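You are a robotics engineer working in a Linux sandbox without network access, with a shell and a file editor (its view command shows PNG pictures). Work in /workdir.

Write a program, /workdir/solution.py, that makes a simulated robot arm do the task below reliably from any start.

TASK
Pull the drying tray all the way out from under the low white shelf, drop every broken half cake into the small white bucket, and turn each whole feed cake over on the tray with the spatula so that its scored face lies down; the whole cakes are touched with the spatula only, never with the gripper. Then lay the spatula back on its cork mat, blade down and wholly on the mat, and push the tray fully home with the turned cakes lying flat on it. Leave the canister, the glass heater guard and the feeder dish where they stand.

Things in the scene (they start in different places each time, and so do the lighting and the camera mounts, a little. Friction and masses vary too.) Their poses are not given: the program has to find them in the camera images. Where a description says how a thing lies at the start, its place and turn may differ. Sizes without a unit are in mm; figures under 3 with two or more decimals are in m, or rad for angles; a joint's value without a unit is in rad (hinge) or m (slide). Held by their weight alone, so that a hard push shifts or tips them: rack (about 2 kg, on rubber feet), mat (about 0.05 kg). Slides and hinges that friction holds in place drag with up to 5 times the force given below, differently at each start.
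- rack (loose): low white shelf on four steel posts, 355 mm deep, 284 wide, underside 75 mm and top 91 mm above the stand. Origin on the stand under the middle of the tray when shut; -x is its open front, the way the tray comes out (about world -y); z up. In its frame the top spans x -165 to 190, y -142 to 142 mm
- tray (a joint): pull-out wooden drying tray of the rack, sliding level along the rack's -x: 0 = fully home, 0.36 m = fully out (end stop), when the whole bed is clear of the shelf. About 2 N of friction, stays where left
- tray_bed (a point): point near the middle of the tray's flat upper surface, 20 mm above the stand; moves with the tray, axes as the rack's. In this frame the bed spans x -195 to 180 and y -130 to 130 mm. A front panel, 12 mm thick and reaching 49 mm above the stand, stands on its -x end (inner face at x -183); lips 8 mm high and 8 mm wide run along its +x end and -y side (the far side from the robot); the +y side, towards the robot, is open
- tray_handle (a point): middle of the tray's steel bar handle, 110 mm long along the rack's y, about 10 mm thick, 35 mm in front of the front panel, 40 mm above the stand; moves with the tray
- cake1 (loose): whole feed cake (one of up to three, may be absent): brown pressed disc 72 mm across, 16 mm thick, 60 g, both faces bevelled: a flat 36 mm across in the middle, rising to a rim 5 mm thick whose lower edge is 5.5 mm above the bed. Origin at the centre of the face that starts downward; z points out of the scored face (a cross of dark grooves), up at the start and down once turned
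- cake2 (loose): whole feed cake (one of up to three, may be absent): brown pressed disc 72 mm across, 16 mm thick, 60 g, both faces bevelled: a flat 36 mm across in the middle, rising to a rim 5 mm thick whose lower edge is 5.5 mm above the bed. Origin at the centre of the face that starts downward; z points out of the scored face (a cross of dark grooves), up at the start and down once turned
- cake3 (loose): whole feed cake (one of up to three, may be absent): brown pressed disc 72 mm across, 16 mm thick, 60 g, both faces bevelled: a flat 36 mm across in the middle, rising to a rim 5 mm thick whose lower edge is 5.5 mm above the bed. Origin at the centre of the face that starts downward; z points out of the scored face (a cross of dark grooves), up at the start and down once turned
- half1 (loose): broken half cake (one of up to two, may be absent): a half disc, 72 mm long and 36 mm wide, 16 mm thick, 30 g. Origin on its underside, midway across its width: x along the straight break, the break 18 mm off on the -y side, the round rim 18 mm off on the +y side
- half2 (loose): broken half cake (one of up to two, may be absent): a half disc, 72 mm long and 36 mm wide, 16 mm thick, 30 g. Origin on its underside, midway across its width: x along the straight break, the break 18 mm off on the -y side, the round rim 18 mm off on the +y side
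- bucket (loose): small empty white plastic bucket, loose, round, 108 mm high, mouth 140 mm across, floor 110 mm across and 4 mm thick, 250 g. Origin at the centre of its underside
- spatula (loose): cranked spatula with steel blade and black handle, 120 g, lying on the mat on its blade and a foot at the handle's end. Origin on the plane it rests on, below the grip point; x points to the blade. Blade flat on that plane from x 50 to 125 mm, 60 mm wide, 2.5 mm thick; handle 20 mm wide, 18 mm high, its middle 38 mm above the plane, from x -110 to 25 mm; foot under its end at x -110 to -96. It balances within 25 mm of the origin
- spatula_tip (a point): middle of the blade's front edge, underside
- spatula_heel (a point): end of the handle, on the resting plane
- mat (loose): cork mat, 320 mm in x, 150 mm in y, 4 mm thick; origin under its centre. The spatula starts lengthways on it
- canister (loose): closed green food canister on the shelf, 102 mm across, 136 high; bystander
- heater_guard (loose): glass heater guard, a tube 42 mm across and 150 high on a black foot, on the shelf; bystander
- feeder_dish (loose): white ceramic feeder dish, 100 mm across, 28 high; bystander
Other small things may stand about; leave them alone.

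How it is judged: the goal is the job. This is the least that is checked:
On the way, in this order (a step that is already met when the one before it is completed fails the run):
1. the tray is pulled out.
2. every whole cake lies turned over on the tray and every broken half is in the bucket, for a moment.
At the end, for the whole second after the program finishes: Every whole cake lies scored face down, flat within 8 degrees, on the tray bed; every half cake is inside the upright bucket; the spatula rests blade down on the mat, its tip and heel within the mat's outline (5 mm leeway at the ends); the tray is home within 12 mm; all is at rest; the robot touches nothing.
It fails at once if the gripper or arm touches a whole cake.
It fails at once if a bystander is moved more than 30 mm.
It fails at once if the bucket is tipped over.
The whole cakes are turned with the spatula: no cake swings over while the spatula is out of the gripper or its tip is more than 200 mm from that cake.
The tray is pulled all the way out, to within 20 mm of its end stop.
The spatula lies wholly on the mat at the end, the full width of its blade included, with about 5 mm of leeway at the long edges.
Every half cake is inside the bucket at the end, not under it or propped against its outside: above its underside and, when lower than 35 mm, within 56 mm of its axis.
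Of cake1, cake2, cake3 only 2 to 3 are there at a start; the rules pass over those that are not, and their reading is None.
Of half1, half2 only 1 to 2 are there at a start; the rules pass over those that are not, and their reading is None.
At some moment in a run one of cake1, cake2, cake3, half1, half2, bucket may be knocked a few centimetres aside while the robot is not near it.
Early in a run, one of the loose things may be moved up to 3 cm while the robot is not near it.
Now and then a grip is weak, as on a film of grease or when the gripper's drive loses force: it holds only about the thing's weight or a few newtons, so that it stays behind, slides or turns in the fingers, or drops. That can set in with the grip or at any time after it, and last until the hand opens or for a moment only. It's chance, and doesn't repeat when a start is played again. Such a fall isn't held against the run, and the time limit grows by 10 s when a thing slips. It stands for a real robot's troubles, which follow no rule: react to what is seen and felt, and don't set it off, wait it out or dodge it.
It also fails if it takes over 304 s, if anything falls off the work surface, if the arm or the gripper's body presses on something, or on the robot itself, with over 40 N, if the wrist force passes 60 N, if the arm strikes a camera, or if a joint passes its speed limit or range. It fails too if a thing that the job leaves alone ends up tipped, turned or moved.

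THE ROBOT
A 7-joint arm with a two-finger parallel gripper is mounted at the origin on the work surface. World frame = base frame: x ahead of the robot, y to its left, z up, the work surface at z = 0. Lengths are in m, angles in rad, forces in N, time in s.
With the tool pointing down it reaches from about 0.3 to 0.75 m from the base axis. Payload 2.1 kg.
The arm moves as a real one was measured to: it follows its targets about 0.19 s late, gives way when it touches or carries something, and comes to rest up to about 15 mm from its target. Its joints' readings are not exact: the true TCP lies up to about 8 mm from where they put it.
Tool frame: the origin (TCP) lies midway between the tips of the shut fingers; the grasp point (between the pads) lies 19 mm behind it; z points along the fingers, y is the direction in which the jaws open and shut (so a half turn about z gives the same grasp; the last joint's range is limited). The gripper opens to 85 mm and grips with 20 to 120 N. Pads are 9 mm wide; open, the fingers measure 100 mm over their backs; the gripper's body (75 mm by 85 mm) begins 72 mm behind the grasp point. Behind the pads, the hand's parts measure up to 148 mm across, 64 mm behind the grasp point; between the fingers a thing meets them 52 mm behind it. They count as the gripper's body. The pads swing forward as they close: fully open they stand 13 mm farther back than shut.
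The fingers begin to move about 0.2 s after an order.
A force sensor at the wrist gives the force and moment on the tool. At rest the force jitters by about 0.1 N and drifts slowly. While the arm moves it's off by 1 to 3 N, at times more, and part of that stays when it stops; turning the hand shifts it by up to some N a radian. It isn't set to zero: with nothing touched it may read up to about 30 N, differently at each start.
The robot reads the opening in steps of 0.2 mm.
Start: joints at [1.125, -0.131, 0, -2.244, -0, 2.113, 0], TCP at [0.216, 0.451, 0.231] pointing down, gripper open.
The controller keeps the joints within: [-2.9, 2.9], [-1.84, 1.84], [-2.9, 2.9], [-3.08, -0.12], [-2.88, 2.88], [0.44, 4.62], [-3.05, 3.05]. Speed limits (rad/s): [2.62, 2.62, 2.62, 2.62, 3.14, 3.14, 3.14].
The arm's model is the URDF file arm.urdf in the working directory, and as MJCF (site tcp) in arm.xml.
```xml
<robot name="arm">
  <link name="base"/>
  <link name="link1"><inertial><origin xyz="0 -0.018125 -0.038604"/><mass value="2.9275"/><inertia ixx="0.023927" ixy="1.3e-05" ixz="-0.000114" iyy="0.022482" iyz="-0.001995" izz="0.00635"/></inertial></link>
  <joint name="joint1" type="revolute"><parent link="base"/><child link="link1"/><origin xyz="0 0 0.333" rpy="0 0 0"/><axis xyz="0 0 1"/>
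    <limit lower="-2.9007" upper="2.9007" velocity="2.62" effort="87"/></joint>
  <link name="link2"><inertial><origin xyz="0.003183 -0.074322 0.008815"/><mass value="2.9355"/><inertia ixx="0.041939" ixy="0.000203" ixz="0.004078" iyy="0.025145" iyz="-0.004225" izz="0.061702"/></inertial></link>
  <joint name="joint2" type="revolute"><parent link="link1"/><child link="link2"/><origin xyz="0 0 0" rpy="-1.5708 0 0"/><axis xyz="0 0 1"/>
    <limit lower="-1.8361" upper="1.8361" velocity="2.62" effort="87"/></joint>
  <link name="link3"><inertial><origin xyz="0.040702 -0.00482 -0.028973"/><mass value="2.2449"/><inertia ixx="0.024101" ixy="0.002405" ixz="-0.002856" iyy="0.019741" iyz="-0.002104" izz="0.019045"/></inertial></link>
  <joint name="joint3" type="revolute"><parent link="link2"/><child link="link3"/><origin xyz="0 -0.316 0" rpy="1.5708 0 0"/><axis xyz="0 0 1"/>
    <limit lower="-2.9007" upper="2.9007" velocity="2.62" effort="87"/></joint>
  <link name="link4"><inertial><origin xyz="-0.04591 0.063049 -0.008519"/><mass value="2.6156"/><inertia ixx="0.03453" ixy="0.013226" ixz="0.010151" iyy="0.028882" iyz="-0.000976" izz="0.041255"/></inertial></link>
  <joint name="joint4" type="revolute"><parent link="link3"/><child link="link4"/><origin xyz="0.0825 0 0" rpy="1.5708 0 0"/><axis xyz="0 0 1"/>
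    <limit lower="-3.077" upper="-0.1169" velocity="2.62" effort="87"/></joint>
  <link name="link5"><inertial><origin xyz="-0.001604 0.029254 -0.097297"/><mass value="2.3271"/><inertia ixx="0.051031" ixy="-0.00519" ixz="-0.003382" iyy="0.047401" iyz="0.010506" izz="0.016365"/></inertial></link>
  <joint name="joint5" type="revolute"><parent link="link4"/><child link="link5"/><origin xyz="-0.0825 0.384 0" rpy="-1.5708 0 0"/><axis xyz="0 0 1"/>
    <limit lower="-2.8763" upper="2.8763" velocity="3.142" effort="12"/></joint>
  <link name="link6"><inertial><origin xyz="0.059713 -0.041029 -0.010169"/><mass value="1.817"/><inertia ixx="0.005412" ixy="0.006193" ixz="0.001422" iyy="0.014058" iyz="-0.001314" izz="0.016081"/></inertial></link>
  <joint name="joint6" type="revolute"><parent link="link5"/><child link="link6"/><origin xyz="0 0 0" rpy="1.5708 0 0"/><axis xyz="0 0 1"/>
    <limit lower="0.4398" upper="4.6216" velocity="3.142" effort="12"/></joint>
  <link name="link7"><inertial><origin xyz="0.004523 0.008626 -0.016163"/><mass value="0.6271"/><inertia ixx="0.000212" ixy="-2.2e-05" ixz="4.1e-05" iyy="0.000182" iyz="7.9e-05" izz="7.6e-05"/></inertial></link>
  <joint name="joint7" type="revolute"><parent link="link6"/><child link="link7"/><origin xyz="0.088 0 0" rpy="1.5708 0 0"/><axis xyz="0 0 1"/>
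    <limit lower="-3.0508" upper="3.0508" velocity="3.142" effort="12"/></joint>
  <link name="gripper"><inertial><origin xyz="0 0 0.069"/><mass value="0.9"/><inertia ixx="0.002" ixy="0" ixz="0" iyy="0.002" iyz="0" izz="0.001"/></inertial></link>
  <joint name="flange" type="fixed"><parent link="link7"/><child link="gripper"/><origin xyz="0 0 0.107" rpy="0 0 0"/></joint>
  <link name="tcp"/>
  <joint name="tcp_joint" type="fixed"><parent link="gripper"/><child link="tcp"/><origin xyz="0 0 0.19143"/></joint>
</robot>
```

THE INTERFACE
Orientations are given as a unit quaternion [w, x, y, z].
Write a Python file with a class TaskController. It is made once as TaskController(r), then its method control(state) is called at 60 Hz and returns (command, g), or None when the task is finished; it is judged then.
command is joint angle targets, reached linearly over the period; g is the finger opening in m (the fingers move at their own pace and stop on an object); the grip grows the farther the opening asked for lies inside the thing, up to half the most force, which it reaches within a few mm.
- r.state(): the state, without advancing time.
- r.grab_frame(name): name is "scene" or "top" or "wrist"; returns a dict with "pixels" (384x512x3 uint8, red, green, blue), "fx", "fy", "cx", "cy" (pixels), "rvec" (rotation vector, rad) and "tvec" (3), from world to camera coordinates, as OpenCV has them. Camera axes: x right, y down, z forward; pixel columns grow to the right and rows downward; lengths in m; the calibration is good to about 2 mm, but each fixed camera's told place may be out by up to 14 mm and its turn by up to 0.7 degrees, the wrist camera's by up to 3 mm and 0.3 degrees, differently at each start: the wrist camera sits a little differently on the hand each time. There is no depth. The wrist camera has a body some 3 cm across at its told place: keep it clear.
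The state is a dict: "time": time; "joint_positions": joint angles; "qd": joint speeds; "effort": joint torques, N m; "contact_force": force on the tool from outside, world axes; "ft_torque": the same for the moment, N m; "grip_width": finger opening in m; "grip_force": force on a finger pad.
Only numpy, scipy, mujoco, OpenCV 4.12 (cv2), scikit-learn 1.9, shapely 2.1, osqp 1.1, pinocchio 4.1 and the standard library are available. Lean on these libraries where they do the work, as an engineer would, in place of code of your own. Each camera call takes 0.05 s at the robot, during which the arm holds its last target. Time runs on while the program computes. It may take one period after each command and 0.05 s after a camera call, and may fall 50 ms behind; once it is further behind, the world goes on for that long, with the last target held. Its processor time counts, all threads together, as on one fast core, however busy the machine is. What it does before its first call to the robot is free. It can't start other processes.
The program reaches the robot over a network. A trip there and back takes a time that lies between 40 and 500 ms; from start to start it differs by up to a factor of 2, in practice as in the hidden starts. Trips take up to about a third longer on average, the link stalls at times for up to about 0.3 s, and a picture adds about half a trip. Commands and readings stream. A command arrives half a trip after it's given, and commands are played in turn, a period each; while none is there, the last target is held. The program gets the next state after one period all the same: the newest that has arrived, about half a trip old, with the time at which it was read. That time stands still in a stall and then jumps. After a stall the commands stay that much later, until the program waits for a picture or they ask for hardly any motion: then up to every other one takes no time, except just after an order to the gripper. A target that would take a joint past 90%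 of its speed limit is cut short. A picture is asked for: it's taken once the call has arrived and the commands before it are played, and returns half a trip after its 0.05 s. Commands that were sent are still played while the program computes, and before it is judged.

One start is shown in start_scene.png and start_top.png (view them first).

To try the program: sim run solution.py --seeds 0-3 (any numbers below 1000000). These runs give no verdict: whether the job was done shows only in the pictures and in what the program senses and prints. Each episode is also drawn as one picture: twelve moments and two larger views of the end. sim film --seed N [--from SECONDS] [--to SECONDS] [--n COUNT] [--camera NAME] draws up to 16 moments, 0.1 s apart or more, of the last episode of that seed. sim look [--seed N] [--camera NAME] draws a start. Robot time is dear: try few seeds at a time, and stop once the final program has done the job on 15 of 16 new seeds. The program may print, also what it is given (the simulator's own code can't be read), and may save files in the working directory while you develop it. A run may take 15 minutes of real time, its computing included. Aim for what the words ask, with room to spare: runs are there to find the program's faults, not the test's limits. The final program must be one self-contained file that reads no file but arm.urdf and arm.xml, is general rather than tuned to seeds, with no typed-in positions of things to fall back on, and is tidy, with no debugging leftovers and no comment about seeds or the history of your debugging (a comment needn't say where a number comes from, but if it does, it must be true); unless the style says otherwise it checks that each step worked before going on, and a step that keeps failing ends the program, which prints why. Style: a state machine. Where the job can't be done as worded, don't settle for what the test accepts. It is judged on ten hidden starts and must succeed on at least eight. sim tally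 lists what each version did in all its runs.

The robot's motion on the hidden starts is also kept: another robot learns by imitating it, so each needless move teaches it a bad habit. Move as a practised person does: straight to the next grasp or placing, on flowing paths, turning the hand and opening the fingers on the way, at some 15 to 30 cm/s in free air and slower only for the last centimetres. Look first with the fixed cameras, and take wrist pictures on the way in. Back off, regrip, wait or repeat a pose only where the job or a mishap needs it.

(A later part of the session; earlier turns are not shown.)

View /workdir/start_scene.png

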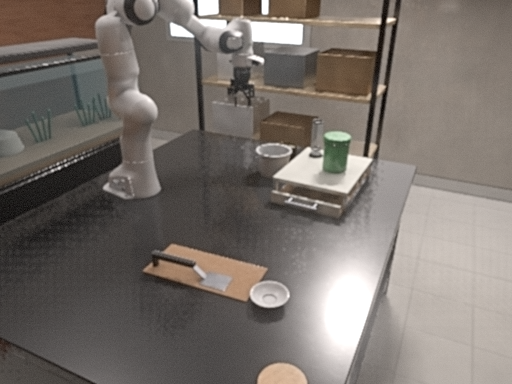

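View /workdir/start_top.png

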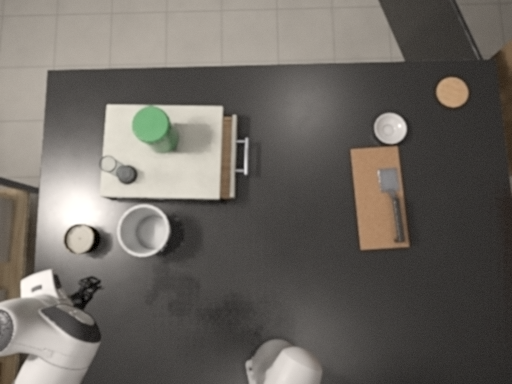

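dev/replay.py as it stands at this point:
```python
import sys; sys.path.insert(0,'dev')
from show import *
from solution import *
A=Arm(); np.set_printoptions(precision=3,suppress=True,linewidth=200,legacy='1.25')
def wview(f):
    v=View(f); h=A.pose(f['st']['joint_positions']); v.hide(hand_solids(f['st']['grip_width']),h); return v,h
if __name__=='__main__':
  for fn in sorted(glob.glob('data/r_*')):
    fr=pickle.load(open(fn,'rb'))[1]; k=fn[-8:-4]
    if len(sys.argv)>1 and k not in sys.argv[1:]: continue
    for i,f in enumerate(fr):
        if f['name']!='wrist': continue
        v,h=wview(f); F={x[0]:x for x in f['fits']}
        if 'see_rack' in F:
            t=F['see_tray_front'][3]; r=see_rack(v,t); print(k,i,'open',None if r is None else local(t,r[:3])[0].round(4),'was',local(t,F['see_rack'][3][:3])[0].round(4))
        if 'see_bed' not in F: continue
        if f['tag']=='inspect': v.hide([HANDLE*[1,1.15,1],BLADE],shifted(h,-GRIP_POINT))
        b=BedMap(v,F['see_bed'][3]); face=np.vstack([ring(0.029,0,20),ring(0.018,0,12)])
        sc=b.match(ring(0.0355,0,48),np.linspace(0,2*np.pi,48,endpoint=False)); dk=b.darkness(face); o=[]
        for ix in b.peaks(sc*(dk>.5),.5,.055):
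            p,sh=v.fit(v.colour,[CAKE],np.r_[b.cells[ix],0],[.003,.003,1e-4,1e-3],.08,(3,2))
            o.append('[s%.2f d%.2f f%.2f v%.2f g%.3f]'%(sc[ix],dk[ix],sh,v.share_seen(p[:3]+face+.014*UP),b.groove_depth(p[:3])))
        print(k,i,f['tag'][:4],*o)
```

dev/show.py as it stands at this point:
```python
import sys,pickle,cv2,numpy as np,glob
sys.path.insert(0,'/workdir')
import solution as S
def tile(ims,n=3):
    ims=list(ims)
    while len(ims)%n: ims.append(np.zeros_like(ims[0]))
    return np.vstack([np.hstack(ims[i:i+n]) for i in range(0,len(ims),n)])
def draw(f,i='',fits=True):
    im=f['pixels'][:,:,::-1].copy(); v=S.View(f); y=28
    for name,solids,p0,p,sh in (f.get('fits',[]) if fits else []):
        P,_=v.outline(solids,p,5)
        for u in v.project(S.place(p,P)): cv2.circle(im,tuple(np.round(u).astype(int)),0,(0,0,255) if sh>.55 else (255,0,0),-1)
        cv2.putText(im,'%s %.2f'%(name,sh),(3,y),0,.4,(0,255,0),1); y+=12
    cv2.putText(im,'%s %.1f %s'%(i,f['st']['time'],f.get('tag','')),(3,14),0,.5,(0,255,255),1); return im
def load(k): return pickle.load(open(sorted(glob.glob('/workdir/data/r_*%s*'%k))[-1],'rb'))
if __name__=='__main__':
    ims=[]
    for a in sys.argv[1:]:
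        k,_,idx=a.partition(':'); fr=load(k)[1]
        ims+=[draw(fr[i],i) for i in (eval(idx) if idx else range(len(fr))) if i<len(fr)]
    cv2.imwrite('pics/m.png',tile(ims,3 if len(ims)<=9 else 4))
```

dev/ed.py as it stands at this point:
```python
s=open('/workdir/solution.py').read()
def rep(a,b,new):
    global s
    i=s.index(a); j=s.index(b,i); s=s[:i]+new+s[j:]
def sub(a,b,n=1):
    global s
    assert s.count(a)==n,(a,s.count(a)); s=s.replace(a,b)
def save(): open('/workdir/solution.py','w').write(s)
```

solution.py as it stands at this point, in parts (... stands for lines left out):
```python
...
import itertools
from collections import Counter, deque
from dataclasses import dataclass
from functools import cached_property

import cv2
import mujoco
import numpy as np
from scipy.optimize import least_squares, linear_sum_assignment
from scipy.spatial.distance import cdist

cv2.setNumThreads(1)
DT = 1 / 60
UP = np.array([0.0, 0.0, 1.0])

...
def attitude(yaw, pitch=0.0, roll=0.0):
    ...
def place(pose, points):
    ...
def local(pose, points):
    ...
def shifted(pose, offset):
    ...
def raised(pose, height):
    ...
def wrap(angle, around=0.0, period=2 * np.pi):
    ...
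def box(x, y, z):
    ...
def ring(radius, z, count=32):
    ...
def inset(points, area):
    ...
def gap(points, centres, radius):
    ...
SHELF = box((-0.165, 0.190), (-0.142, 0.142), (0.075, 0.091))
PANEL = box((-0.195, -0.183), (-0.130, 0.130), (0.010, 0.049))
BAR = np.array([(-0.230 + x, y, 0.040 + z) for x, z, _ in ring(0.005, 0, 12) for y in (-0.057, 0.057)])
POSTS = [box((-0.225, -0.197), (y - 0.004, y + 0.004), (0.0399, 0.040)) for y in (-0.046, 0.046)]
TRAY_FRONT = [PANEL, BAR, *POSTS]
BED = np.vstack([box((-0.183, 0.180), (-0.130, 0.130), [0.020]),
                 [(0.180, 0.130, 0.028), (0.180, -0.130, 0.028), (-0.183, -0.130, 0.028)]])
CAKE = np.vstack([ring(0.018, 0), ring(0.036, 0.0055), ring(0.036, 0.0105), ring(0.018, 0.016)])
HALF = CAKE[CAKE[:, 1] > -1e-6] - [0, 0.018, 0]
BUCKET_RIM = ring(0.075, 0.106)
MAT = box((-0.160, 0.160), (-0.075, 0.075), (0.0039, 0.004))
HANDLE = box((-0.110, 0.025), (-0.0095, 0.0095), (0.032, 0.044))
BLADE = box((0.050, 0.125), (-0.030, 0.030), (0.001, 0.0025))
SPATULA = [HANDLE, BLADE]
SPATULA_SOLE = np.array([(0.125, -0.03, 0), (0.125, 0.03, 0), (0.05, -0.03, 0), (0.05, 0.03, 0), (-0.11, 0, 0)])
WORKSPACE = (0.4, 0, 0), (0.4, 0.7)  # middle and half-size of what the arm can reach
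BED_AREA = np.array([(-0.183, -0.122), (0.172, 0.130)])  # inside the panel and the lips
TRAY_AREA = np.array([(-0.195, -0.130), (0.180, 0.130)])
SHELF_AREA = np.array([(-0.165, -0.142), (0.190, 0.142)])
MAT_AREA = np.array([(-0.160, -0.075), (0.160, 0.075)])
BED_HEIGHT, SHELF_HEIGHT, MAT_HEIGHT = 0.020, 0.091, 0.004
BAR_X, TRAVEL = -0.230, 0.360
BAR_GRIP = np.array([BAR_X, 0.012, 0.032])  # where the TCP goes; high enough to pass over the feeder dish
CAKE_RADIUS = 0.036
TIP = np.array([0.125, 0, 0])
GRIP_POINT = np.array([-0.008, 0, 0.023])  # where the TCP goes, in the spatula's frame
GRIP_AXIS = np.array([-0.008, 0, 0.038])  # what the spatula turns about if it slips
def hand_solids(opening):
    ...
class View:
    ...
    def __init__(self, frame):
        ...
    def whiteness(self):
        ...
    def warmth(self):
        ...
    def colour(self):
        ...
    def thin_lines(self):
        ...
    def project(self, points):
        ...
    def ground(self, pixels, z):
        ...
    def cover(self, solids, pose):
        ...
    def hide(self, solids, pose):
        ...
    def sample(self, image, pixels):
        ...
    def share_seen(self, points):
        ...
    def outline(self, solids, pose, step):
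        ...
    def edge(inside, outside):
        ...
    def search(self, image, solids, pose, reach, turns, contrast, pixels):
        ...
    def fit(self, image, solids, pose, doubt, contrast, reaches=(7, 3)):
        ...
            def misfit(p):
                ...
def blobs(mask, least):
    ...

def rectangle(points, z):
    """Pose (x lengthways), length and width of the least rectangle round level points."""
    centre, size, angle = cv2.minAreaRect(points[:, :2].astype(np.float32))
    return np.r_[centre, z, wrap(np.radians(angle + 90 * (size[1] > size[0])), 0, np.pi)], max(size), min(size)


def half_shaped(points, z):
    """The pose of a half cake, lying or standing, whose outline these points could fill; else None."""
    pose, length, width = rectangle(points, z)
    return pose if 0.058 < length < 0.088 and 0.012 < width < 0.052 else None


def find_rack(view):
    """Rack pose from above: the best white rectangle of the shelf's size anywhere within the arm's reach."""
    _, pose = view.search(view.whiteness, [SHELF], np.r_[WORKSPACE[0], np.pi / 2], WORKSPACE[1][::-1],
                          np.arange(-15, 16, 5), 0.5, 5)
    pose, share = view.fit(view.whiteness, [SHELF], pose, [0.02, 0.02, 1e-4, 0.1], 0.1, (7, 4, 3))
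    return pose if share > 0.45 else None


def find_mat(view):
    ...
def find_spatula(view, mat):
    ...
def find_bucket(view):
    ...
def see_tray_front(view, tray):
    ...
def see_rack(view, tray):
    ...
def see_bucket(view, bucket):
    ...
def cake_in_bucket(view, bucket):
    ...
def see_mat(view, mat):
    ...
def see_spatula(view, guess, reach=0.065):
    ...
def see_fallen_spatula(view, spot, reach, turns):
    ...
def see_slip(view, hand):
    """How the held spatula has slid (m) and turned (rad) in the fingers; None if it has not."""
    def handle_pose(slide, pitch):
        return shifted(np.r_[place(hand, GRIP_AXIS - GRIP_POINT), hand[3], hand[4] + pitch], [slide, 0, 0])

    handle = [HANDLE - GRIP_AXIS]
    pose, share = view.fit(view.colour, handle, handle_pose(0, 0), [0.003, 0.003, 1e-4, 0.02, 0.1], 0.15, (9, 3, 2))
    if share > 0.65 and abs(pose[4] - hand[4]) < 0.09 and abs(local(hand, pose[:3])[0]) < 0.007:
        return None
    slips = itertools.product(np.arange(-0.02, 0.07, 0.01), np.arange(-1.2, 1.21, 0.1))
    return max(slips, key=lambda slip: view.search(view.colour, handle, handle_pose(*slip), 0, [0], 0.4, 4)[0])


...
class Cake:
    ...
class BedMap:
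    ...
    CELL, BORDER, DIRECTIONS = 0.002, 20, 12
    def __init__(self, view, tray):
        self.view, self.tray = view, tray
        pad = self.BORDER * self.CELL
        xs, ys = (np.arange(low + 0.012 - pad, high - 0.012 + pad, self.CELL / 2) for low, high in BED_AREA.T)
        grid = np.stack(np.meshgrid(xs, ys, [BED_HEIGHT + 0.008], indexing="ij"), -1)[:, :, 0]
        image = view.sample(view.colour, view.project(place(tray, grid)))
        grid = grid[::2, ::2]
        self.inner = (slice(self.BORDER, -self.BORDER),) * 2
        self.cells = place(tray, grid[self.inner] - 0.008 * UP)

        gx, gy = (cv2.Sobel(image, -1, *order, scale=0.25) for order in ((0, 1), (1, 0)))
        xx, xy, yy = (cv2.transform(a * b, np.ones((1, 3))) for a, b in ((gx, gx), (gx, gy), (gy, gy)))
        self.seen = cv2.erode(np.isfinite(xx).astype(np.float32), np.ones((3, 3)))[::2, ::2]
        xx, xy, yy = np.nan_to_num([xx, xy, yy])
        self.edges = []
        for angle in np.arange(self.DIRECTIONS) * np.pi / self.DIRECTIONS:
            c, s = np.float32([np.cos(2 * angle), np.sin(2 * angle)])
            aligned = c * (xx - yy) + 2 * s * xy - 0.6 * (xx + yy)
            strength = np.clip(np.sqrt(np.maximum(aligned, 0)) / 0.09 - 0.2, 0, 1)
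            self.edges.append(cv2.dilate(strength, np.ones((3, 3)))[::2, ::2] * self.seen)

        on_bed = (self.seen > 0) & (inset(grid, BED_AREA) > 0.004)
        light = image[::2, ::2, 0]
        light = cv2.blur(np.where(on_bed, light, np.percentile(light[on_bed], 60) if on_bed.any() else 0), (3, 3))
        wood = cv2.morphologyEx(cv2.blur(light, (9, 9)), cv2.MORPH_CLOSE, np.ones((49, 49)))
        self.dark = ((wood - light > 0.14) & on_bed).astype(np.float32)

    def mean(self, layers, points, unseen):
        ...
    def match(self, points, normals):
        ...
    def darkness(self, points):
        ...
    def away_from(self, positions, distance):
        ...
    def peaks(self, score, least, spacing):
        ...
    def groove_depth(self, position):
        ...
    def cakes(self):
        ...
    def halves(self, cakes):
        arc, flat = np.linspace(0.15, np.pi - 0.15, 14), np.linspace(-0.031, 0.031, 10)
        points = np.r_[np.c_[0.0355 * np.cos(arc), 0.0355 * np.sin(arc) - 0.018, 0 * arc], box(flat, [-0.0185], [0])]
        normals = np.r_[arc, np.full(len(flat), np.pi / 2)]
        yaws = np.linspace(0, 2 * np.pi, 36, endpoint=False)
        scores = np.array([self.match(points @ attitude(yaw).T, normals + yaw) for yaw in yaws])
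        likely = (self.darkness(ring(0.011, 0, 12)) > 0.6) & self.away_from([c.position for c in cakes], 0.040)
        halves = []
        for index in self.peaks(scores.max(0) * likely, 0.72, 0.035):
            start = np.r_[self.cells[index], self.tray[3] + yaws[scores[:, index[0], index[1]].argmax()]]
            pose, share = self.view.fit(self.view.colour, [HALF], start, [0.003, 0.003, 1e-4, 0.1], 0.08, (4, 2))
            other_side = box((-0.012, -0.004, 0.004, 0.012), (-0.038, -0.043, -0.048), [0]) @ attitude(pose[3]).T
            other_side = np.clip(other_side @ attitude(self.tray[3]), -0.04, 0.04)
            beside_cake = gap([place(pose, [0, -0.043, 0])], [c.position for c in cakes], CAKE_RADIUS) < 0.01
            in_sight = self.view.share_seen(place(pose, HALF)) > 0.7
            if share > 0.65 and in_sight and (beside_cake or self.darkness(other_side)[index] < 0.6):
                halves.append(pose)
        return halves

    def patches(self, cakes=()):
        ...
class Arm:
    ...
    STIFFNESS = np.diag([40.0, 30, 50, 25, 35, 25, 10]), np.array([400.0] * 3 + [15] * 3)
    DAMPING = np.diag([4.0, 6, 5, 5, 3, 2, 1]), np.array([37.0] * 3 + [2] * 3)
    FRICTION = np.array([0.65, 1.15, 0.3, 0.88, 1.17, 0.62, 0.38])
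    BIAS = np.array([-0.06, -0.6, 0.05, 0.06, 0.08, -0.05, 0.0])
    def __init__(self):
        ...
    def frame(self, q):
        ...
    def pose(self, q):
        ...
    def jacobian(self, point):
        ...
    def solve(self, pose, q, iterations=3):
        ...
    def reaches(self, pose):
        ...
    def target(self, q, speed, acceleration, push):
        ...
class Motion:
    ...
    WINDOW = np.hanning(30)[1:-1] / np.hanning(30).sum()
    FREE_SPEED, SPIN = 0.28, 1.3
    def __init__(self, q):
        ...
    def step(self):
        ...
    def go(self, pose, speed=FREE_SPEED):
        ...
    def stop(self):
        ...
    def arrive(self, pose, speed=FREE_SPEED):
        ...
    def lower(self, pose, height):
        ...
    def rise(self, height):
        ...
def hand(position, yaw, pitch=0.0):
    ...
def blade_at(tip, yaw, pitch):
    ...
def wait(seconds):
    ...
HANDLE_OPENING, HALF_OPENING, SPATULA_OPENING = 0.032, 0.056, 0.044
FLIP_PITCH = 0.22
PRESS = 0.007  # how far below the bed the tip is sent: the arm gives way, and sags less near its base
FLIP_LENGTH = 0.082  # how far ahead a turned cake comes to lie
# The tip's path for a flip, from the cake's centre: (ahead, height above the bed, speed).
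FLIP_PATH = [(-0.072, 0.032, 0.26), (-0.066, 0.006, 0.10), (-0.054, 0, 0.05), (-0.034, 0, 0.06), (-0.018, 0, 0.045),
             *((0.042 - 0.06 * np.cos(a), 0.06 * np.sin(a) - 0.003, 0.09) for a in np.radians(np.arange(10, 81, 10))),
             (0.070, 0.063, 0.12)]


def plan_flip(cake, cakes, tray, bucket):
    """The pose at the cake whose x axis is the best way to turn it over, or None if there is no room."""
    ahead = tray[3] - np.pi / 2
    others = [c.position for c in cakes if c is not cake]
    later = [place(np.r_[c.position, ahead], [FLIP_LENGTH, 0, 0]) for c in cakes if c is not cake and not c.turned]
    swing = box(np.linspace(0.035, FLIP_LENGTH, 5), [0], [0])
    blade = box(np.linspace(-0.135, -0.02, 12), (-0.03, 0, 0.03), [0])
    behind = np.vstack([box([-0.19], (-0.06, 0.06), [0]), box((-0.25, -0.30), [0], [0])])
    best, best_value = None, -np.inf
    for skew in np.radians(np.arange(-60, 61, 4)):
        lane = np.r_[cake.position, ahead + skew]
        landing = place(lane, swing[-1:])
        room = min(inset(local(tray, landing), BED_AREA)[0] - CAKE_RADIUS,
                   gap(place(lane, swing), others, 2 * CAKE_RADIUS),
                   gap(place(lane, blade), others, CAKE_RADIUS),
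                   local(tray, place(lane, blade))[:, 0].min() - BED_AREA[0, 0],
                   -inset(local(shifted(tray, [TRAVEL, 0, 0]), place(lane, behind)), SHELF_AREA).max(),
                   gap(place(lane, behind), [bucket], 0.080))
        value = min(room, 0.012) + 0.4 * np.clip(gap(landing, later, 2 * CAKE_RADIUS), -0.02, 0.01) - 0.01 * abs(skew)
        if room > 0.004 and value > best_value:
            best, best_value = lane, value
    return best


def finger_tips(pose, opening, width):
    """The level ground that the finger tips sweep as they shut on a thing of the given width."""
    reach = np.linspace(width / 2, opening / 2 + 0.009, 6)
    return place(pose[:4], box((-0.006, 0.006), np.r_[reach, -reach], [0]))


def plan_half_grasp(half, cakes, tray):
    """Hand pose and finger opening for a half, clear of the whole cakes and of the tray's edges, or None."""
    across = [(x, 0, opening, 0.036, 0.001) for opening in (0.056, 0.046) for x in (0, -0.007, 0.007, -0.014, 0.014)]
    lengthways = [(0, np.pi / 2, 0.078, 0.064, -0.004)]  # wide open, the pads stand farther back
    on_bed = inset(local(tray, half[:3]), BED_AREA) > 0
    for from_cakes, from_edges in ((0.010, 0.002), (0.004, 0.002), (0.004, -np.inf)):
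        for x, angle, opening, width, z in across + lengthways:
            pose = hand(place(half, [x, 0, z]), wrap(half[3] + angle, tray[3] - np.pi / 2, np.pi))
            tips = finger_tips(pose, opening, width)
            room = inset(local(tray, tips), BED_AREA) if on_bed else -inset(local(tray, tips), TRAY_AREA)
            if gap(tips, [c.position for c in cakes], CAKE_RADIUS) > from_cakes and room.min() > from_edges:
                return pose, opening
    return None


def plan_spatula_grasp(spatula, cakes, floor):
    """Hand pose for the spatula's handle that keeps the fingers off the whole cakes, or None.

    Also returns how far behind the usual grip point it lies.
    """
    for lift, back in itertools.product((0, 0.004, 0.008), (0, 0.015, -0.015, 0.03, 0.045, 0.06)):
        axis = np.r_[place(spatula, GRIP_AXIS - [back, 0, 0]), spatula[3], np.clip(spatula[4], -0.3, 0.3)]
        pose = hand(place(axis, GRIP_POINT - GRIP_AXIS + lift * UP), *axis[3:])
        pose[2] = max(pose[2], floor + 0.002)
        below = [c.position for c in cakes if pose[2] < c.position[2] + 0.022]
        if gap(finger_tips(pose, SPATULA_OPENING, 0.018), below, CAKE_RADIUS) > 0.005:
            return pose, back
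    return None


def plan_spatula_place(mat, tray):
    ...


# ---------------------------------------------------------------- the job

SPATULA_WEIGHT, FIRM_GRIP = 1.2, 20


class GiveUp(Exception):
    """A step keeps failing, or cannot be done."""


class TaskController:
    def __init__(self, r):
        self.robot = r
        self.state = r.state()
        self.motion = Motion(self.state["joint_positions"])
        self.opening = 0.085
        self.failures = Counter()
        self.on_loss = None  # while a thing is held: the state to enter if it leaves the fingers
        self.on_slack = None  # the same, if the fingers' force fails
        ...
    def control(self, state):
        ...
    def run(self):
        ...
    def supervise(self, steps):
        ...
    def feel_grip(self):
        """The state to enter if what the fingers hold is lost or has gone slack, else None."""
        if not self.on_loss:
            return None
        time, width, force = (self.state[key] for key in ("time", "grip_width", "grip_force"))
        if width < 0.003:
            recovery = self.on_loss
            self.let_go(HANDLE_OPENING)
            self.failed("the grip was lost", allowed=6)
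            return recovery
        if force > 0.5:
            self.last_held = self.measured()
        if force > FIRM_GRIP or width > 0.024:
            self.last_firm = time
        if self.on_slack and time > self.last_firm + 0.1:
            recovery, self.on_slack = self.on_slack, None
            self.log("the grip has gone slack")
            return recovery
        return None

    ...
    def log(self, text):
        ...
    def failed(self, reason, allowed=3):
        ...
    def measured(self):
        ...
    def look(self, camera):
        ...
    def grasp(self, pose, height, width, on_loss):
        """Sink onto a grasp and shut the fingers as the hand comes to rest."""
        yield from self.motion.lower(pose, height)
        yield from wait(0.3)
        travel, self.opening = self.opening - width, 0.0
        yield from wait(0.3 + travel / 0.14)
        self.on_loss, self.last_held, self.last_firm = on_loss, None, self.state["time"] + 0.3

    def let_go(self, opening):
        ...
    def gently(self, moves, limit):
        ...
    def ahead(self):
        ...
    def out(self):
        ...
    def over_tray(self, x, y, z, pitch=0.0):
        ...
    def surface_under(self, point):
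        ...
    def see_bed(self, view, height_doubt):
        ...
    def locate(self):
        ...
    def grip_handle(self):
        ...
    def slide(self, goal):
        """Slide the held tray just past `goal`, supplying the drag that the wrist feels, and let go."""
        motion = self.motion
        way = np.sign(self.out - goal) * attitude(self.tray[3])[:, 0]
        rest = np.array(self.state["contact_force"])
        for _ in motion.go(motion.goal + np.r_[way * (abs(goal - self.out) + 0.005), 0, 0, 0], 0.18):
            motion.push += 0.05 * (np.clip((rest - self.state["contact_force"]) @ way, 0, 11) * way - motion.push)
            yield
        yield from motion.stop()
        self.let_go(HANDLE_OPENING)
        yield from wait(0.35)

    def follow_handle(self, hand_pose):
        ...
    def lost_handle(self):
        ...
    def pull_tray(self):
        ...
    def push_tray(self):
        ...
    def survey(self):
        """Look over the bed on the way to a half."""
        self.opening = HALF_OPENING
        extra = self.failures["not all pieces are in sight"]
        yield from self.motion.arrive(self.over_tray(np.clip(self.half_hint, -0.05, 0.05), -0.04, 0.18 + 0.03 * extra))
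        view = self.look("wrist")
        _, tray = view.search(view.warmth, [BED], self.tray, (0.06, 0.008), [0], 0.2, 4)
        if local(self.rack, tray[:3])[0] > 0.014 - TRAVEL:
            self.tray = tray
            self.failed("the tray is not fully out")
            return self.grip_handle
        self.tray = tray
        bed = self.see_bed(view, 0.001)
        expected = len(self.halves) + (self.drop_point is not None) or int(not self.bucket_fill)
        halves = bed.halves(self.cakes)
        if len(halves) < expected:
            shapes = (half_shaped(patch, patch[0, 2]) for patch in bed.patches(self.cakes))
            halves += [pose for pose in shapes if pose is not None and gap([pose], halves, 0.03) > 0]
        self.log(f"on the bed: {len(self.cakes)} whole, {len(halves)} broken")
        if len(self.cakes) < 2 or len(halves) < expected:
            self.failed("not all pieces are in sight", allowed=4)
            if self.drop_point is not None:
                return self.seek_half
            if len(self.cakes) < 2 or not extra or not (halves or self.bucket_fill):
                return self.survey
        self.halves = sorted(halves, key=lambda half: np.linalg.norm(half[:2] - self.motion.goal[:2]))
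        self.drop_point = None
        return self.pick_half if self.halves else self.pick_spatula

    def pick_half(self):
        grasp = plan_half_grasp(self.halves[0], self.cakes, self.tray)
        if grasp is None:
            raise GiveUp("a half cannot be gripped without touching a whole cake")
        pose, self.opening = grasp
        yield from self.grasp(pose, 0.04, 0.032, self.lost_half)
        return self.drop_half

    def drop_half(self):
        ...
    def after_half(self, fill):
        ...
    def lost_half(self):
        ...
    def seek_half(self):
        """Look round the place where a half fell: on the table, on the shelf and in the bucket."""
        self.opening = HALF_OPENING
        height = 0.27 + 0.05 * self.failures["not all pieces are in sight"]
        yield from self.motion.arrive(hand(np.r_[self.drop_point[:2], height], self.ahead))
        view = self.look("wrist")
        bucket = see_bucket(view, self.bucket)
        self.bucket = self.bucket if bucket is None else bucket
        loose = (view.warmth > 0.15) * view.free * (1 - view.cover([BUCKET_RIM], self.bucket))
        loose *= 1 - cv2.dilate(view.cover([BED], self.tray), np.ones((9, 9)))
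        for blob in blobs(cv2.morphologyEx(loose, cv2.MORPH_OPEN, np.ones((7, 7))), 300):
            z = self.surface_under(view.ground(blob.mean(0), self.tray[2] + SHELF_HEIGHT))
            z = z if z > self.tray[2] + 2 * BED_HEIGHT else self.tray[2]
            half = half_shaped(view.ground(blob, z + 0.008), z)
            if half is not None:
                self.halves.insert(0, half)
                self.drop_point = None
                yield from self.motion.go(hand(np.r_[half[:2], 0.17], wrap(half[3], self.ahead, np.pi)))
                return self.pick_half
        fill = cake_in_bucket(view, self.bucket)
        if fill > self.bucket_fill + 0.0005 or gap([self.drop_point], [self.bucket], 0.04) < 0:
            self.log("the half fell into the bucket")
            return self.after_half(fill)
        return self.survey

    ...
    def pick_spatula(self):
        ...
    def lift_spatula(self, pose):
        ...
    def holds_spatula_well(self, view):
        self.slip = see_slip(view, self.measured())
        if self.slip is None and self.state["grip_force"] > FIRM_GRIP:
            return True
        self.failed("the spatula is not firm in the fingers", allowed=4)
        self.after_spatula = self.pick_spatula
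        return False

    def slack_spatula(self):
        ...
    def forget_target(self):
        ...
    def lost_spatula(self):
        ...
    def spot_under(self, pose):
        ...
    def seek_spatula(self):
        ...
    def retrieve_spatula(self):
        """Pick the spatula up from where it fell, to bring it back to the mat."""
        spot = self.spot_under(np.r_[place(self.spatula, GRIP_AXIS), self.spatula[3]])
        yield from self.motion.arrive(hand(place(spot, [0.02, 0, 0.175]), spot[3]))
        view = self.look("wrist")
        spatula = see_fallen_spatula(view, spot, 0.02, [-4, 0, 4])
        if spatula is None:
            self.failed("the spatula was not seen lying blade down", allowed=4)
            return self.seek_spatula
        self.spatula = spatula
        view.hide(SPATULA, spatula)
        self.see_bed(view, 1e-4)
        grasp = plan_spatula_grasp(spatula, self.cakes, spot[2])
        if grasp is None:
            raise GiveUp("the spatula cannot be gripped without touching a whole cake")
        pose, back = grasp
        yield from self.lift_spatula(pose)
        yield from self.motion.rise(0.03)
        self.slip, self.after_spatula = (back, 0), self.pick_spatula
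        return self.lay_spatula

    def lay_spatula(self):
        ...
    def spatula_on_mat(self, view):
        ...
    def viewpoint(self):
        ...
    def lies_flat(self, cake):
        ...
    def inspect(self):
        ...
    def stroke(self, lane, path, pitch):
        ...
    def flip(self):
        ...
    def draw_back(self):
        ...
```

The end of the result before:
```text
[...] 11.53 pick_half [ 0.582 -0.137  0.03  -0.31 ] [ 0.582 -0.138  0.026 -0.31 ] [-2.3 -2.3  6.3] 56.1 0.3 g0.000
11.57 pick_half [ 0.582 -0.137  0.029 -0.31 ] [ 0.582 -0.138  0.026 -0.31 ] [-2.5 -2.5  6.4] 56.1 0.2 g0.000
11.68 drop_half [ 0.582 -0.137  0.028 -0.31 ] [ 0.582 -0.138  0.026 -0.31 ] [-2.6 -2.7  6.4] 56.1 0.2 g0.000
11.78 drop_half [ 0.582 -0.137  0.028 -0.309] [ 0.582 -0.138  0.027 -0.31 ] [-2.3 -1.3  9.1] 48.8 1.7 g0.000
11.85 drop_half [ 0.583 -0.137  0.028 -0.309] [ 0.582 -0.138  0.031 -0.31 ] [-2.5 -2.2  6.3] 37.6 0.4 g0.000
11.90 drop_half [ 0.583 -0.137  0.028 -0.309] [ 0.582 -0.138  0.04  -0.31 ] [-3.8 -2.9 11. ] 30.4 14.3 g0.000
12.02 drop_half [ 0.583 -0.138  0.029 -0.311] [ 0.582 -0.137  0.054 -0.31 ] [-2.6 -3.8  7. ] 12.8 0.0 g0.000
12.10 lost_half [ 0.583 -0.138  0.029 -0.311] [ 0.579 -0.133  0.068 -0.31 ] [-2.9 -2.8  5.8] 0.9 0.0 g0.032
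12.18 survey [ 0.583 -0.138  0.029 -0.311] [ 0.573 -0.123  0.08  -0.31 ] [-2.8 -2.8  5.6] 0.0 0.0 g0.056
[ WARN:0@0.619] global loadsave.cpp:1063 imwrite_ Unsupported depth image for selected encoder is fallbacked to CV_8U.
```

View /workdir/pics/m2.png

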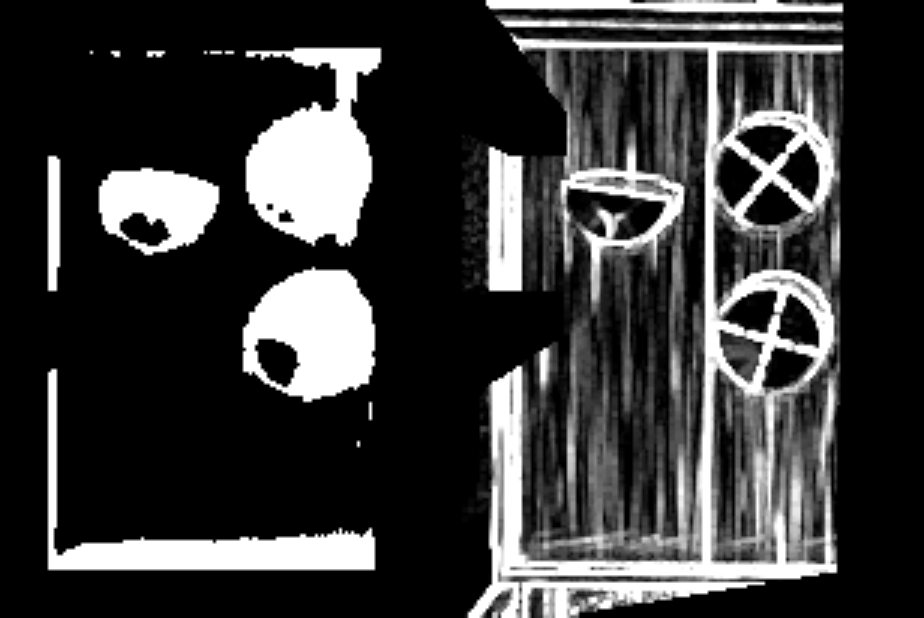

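```bash
cd /workdir && cat > dev/t9.py <<'E'
import sys,time; sys.path.insert(0,'dev')
from replay import *
for fn in sorted(glob.glob('data/r_*')):
  o=[]
  for i,f in enumerate(pickle.load(open(fn,'rb'))[1]):
    if f['tag'] not in('inspect','slack_spatula'): continue
    v,h=wview(f); H=[HANDLE-GRIP_AXIS]; p0=np.r_[place(h, GRIP_AXIS - GRIP_POINT),h[3:5]]
    p,s0=v.fit(v.colour,H,p0,[.003,.003,1e-4,.02,1e-3],.1,(9,3,2))
    s1=v.search(v.colour,H,p,0,[0],.3,2)[0]
    o.append('%d:%.2f/%.2f/%.0f'%(i,s0,s1,1e3*local(p0,p[:3])[0]))
  print(fn[-8:-4],*o)
E
python dev/t9.py; python dev/show.py "6905:[7,9]" "6935:[9,11,13,17]"
```

View /workdir/pics/m.png

```text
5542
5564 10:0.93/0.54/-5 11:0.87/0.56/-0 12:0.84/0.56/-1 13:0.91/0.54/-6
6147 10:0.88/0.54/-1 11:0.87/0.54/-1 13:0.90/0.56/2 14:0.96/0.57/1 15:0.98/0.59/1
3283 7:0.90/0.55/3 8:0.93/0.56/3 9:0.93/0.57/3 11:0.90/0.60/-0 12:0.90/0.59/-0 14:0.89/0.59/0 15:0.95/0.58/1 17:0.93/0.60/-2 18:0.92/0.60/0 20:0.94/0.61/-1 21:0.93/0.60/-0 22:0.92/0.54/-7
5542 7:0.91/0.60/4 8:0.93/0.56/4 9:0.92/0.60/2 10:0.95/0.53/5
3283 7:0.88/0.55/3 8:0.93/0.55/3 9:0.94/0.57/3 11:0.95/0.61/-2 12:0.97/0.61/-1 13:0.95/0.58/-2
8219 11:0.92/0.54/5 12:0.92/0.55/3 13:0.95/0.56/4
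6950 10:0.92/0.58/1 11:0.97/0.60/0 12:0.91/0.55/0 13:0.95/0.56/-2
7061
4825 9:0.22/0.12/1 12:0.92/0.61/-0 13:0.93/0.57/1 14:0.92/0.56/-2 17:0.94/0.56/-1 20:0.91/0.57/-1 23:0.94/0.55/-5
6935
6905 8:0.97/0.60/2
7061
6905 7:0.41/0.26/2 9:0.97/0.60/2 10:0.93/0.58/2 11:0.96/0.60/2
6935 9:0.55/0.36/-4 11:0.93/0.57/0 12:0.95/0.56/1 13:0.79/0.50/-2 17:0.94/0.54/-5 19:0.88/0.52/-1 21:0.44/0.31/-2
4825 15:0.22/0.13/0 19:0.93/0.58/1 20:0.92/0.53/-2 21:0.95/0.60/0 22:0.85/0.55/-1
```

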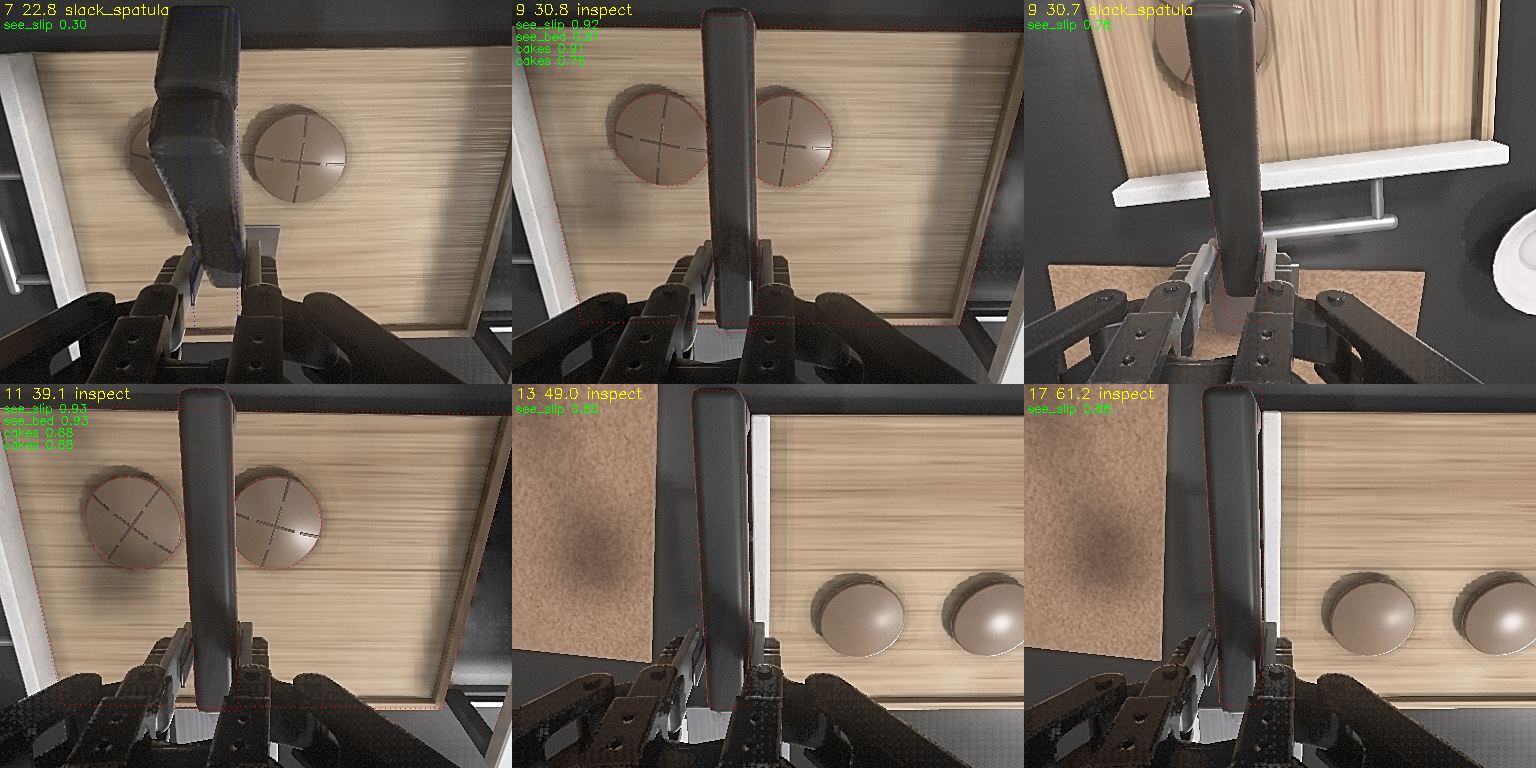

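```bash
cd /workdir && python - <<'E'
import sys; sys.path.insert(0,'dev')
from ed import *
rep("    pose, share = view.fit(view.colour, handle, handle_pose(0, 0)","    slips = ",'''    for reaches in ((3, 2), (9, 3, 2)):
        pose, share = view.fit(view.colour, handle, handle_pose(0, 0), [0.003, 0.003, 1e-4, 0.02, 1e-3], 0.1, reaches)
        if share > 0.68 and abs(local(hand, pose[:3])[0] + GRIP_POINT[0] - GRIP_AXIS[0]) < 0.010:
            return None
''')
sub("abs(local(hand, pose[:3])[0] + GRIP_POINT[0] - GRIP_AXIS[0])","abs(local(hand, pose[:3])[0])")
sub("from scipy.optimize import","from scipy.ndimage import binary_fill_holes\nfrom scipy.optimize import")
sub("self.dark = ((wood - light > 0.14) & on_bed).astype(np.float32)","self.dark = binary_fill_holes((wood - light > 0.14) & on_bed).astype(np.float32)  # with the highlights")
sub("(self.darkness(ring(0.011, 0, 12)) > 0.6) & self.away","(self.darkness(ring(0.011, 0, 12)) > 0.45) & self.away")
rep("def half_shaped","def find_rack",'''def half_shaped(view, points, z):
    """The pose of a half cake, lying or standing at height z, whose outline these points could fill; else None."""
    pose, length, width = rectangle(points, z)
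    if not (0.058 < length < 0.088 and 0.012 < width < 0.052):
        return None
    turns = [end + skew for end in (0, 180) for skew in range(-24, 25, 8)]
    _, lying = view.search(view.colour, [HALF], pose, 0.012, turns, 0.3, 2)
    lying, share = view.fit(view.colour, [HALF], lying, [0.003, 0.003, 1e-4, 0.1], 0.08, (4, 2))
    return lying if share > 0.65 else pose


''')
sub("half_shaped(patch, patch[0, 2])","half_shaped(view, patch, patch[0, 2])")
sub("half_shaped(view.ground(blob","half_shaped(view, view.ground(blob")
rep("def plan_half_grasp","def plan_spatula_grasp",'''def plan_half_grasp(half, cakes, tray):
    """Hand pose, finger opening and gripped width for a half, clear of the whole cakes and the tray's edges."""
    across = [((x, 0, 0.001), 0, opening, 0.032)
              for opening in (HALF_OPENING, 0.046) for x in (0, -0.007, 0.007, -0.014, 0.014)]
    by_the_corners = [((0, -0.015, -0.006), np.pi / 2, 0.085, 0.070)]  # wide open, the pads stand farther back
    on_bed = inset(local(tray, half[:3]), BED_AREA) > 0
    for from_cakes, from_edges in ((0.010, 0.002), (0.004, 0.002), (0.004, -np.inf)):
        for point, angle, opening, width in across + by_the_corners:
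            pose = hand(place(half, point), wrap(half[3] + angle, tray[3] - np.pi / 2, np.pi))
            tips = finger_tips(pose, opening, width)
            room = inset(local(tray, tips), BED_AREA) if on_bed else -inset(local(tray, tips), TRAY_AREA)
            if gap(tips, [c.position for c in cakes], CAKE_RADIUS) > from_cakes and room.min() > from_edges:
                return pose, opening, width
    raise GiveUp("a half cannot be gripped without touching a whole cake")


''')
sub('''keeps the fingers off the whole cakes, or None.

    Also returns how far behind the usual grip point it lies.
    """''','''keeps the fingers off the whole cakes.

    Also returns how far behind the usual grip point it lies.
    """''')
sub('''            return pose, back
    return None''','''            return pose, back
    raise GiveUp("the spatula cannot be gripped without touching a whole cake")''')
sub('''        grasp = plan_spatula_grasp(spatula, self.cakes, spot[2])
        if grasp is None:
            raise GiveUp("the spatula cannot be gripped without touching a whole cake")
        pose, back = grasp
''','''        pose, back = plan_spatula_grasp(spatula, self.cakes, spot[2])
''')
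rep("        grasp = plan_half_grasp(","        return self.drop_half",'''        pose, self.opening, width = plan_half_grasp(self.halves[0], self.cakes, self.tray)
        yield from self.grasp(pose, 0.04, width, self.lost_half)
''')
sub('''class GiveUp(Exception):
    """A step keeps failing, or cannot be done."""


''','')
sub('''

def plan_flip(''','''

class GiveUp(Exception):
    """A step keeps failing, or cannot be done."""


def plan_flip(''')
sub('''        travel, self.opening = self.opening - width, 0.0
''','''        travel = self.opening - width
        self.opening = width - 0.012 if width > 0.05 else 0.0  # after a wide grasp that misses, the pads stay back
''')
sub("        if width < 0.003:\n","        if width < self.opening + 0.003:\n")
sub("            self.let_go(HANDLE_OPENING)\n            self.failed(\"the grip was lost\"","            self.let_go(max(self.opening, HANDLE_OPENING))\n            self.failed(\"the grip was lost\"")
sub('''        if self.slip is None and self.state["grip_force"] > FIRM_GRIP:
            return True
''','''        if self.slip is None and self.state["grip_force"] > FIRM_GRIP:
            return True
''')
save()
E
cat > dev/t9.py <<'E'
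import sys,time; sys.path.insert(0,'dev')
from replay import *
for fn in sorted(glob.glob('data/r_*')):
  o=[];b_=[]
  for i,f in enumerate(pickle.load(open(fn,'rb'))[1]):
    if f['name']!='wrist': continue
    v,h=wview(f)
    if f['tag'] in('inspect','slack_spatula'):
        r=see_slip(v,h); o.append('.' if r is None else '%d:%s'%(i,np.round(r,2)))
    F={x[0]:x for x in f['fits']}
    if 'see_bed' in F:
        if f['tag']=='inspect': v.hide([HANDLE*[1,1.15,1],BLADE],shifted(h,-GRIP_POINT))
        b=BedMap(v,F['see_bed'][3]); c=b.cakes(); b_.append('%s%d/%d'%(f['tag'][0],len(c),len(b.halves(c))))
  print(fn[-8:-4],*o,'|',*b_)
E
python dev/t9.py
```

```text
5542 | s3/1 s3/1 s3/1 s3/1
5564 . . . . | s3/2 s3/1 i3/0 i3/0 i3/0 i2/0
6147 . . . . . | s2/2 s2/1 i2/0 i2/0 i2/0 i2/0 i1/0
3283 . . . . . . . . . . . . | s3/1 i3/0 i3/0 i3/0 i3/0 i3/0 i3/0 i3/0 i3/0 i3/0 i3/0 i2/1 i2/0
5542 . . . . | s3/1 i3/0 i3/0 i3/0 i2/0
3283 . . . . . . | s3/1 i3/0 i3/0 i3/0 i3/0 i3/0 i2/0
8219 . . . | s2/2 s2/2 s2/1 i2/0 i2/0 i2/0
6950 . . . . | s3/2 s3/1 i3/0 i3/0 i3/0 i2/0
7061 |
4825 9:[-0.02  0.9 ] . . . . . . | s3/2 s3/1 i2/1 i3/0 i3/0 s3/0 i2/1 s3/0 i2/1 s3/0 i2/1
6935 |
6905 . | s2/1 s2/1 i2/0
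7061 | s3/1
6905 7:[0.01 0.7 ] . . . | s2/1 i2/0 i2/0 i2/0
6935 9:[-0.01  0.7 ] . . . . . 21:[0.  0.1] | s2/1 s2/1 s2/1 i2/0 i2/0
4825 15:[-0.02  0.9 ] . . . . | s3/2 s3/1 s3/1 r3/0 i2/1 i3/0 i2/1 i2/0
```

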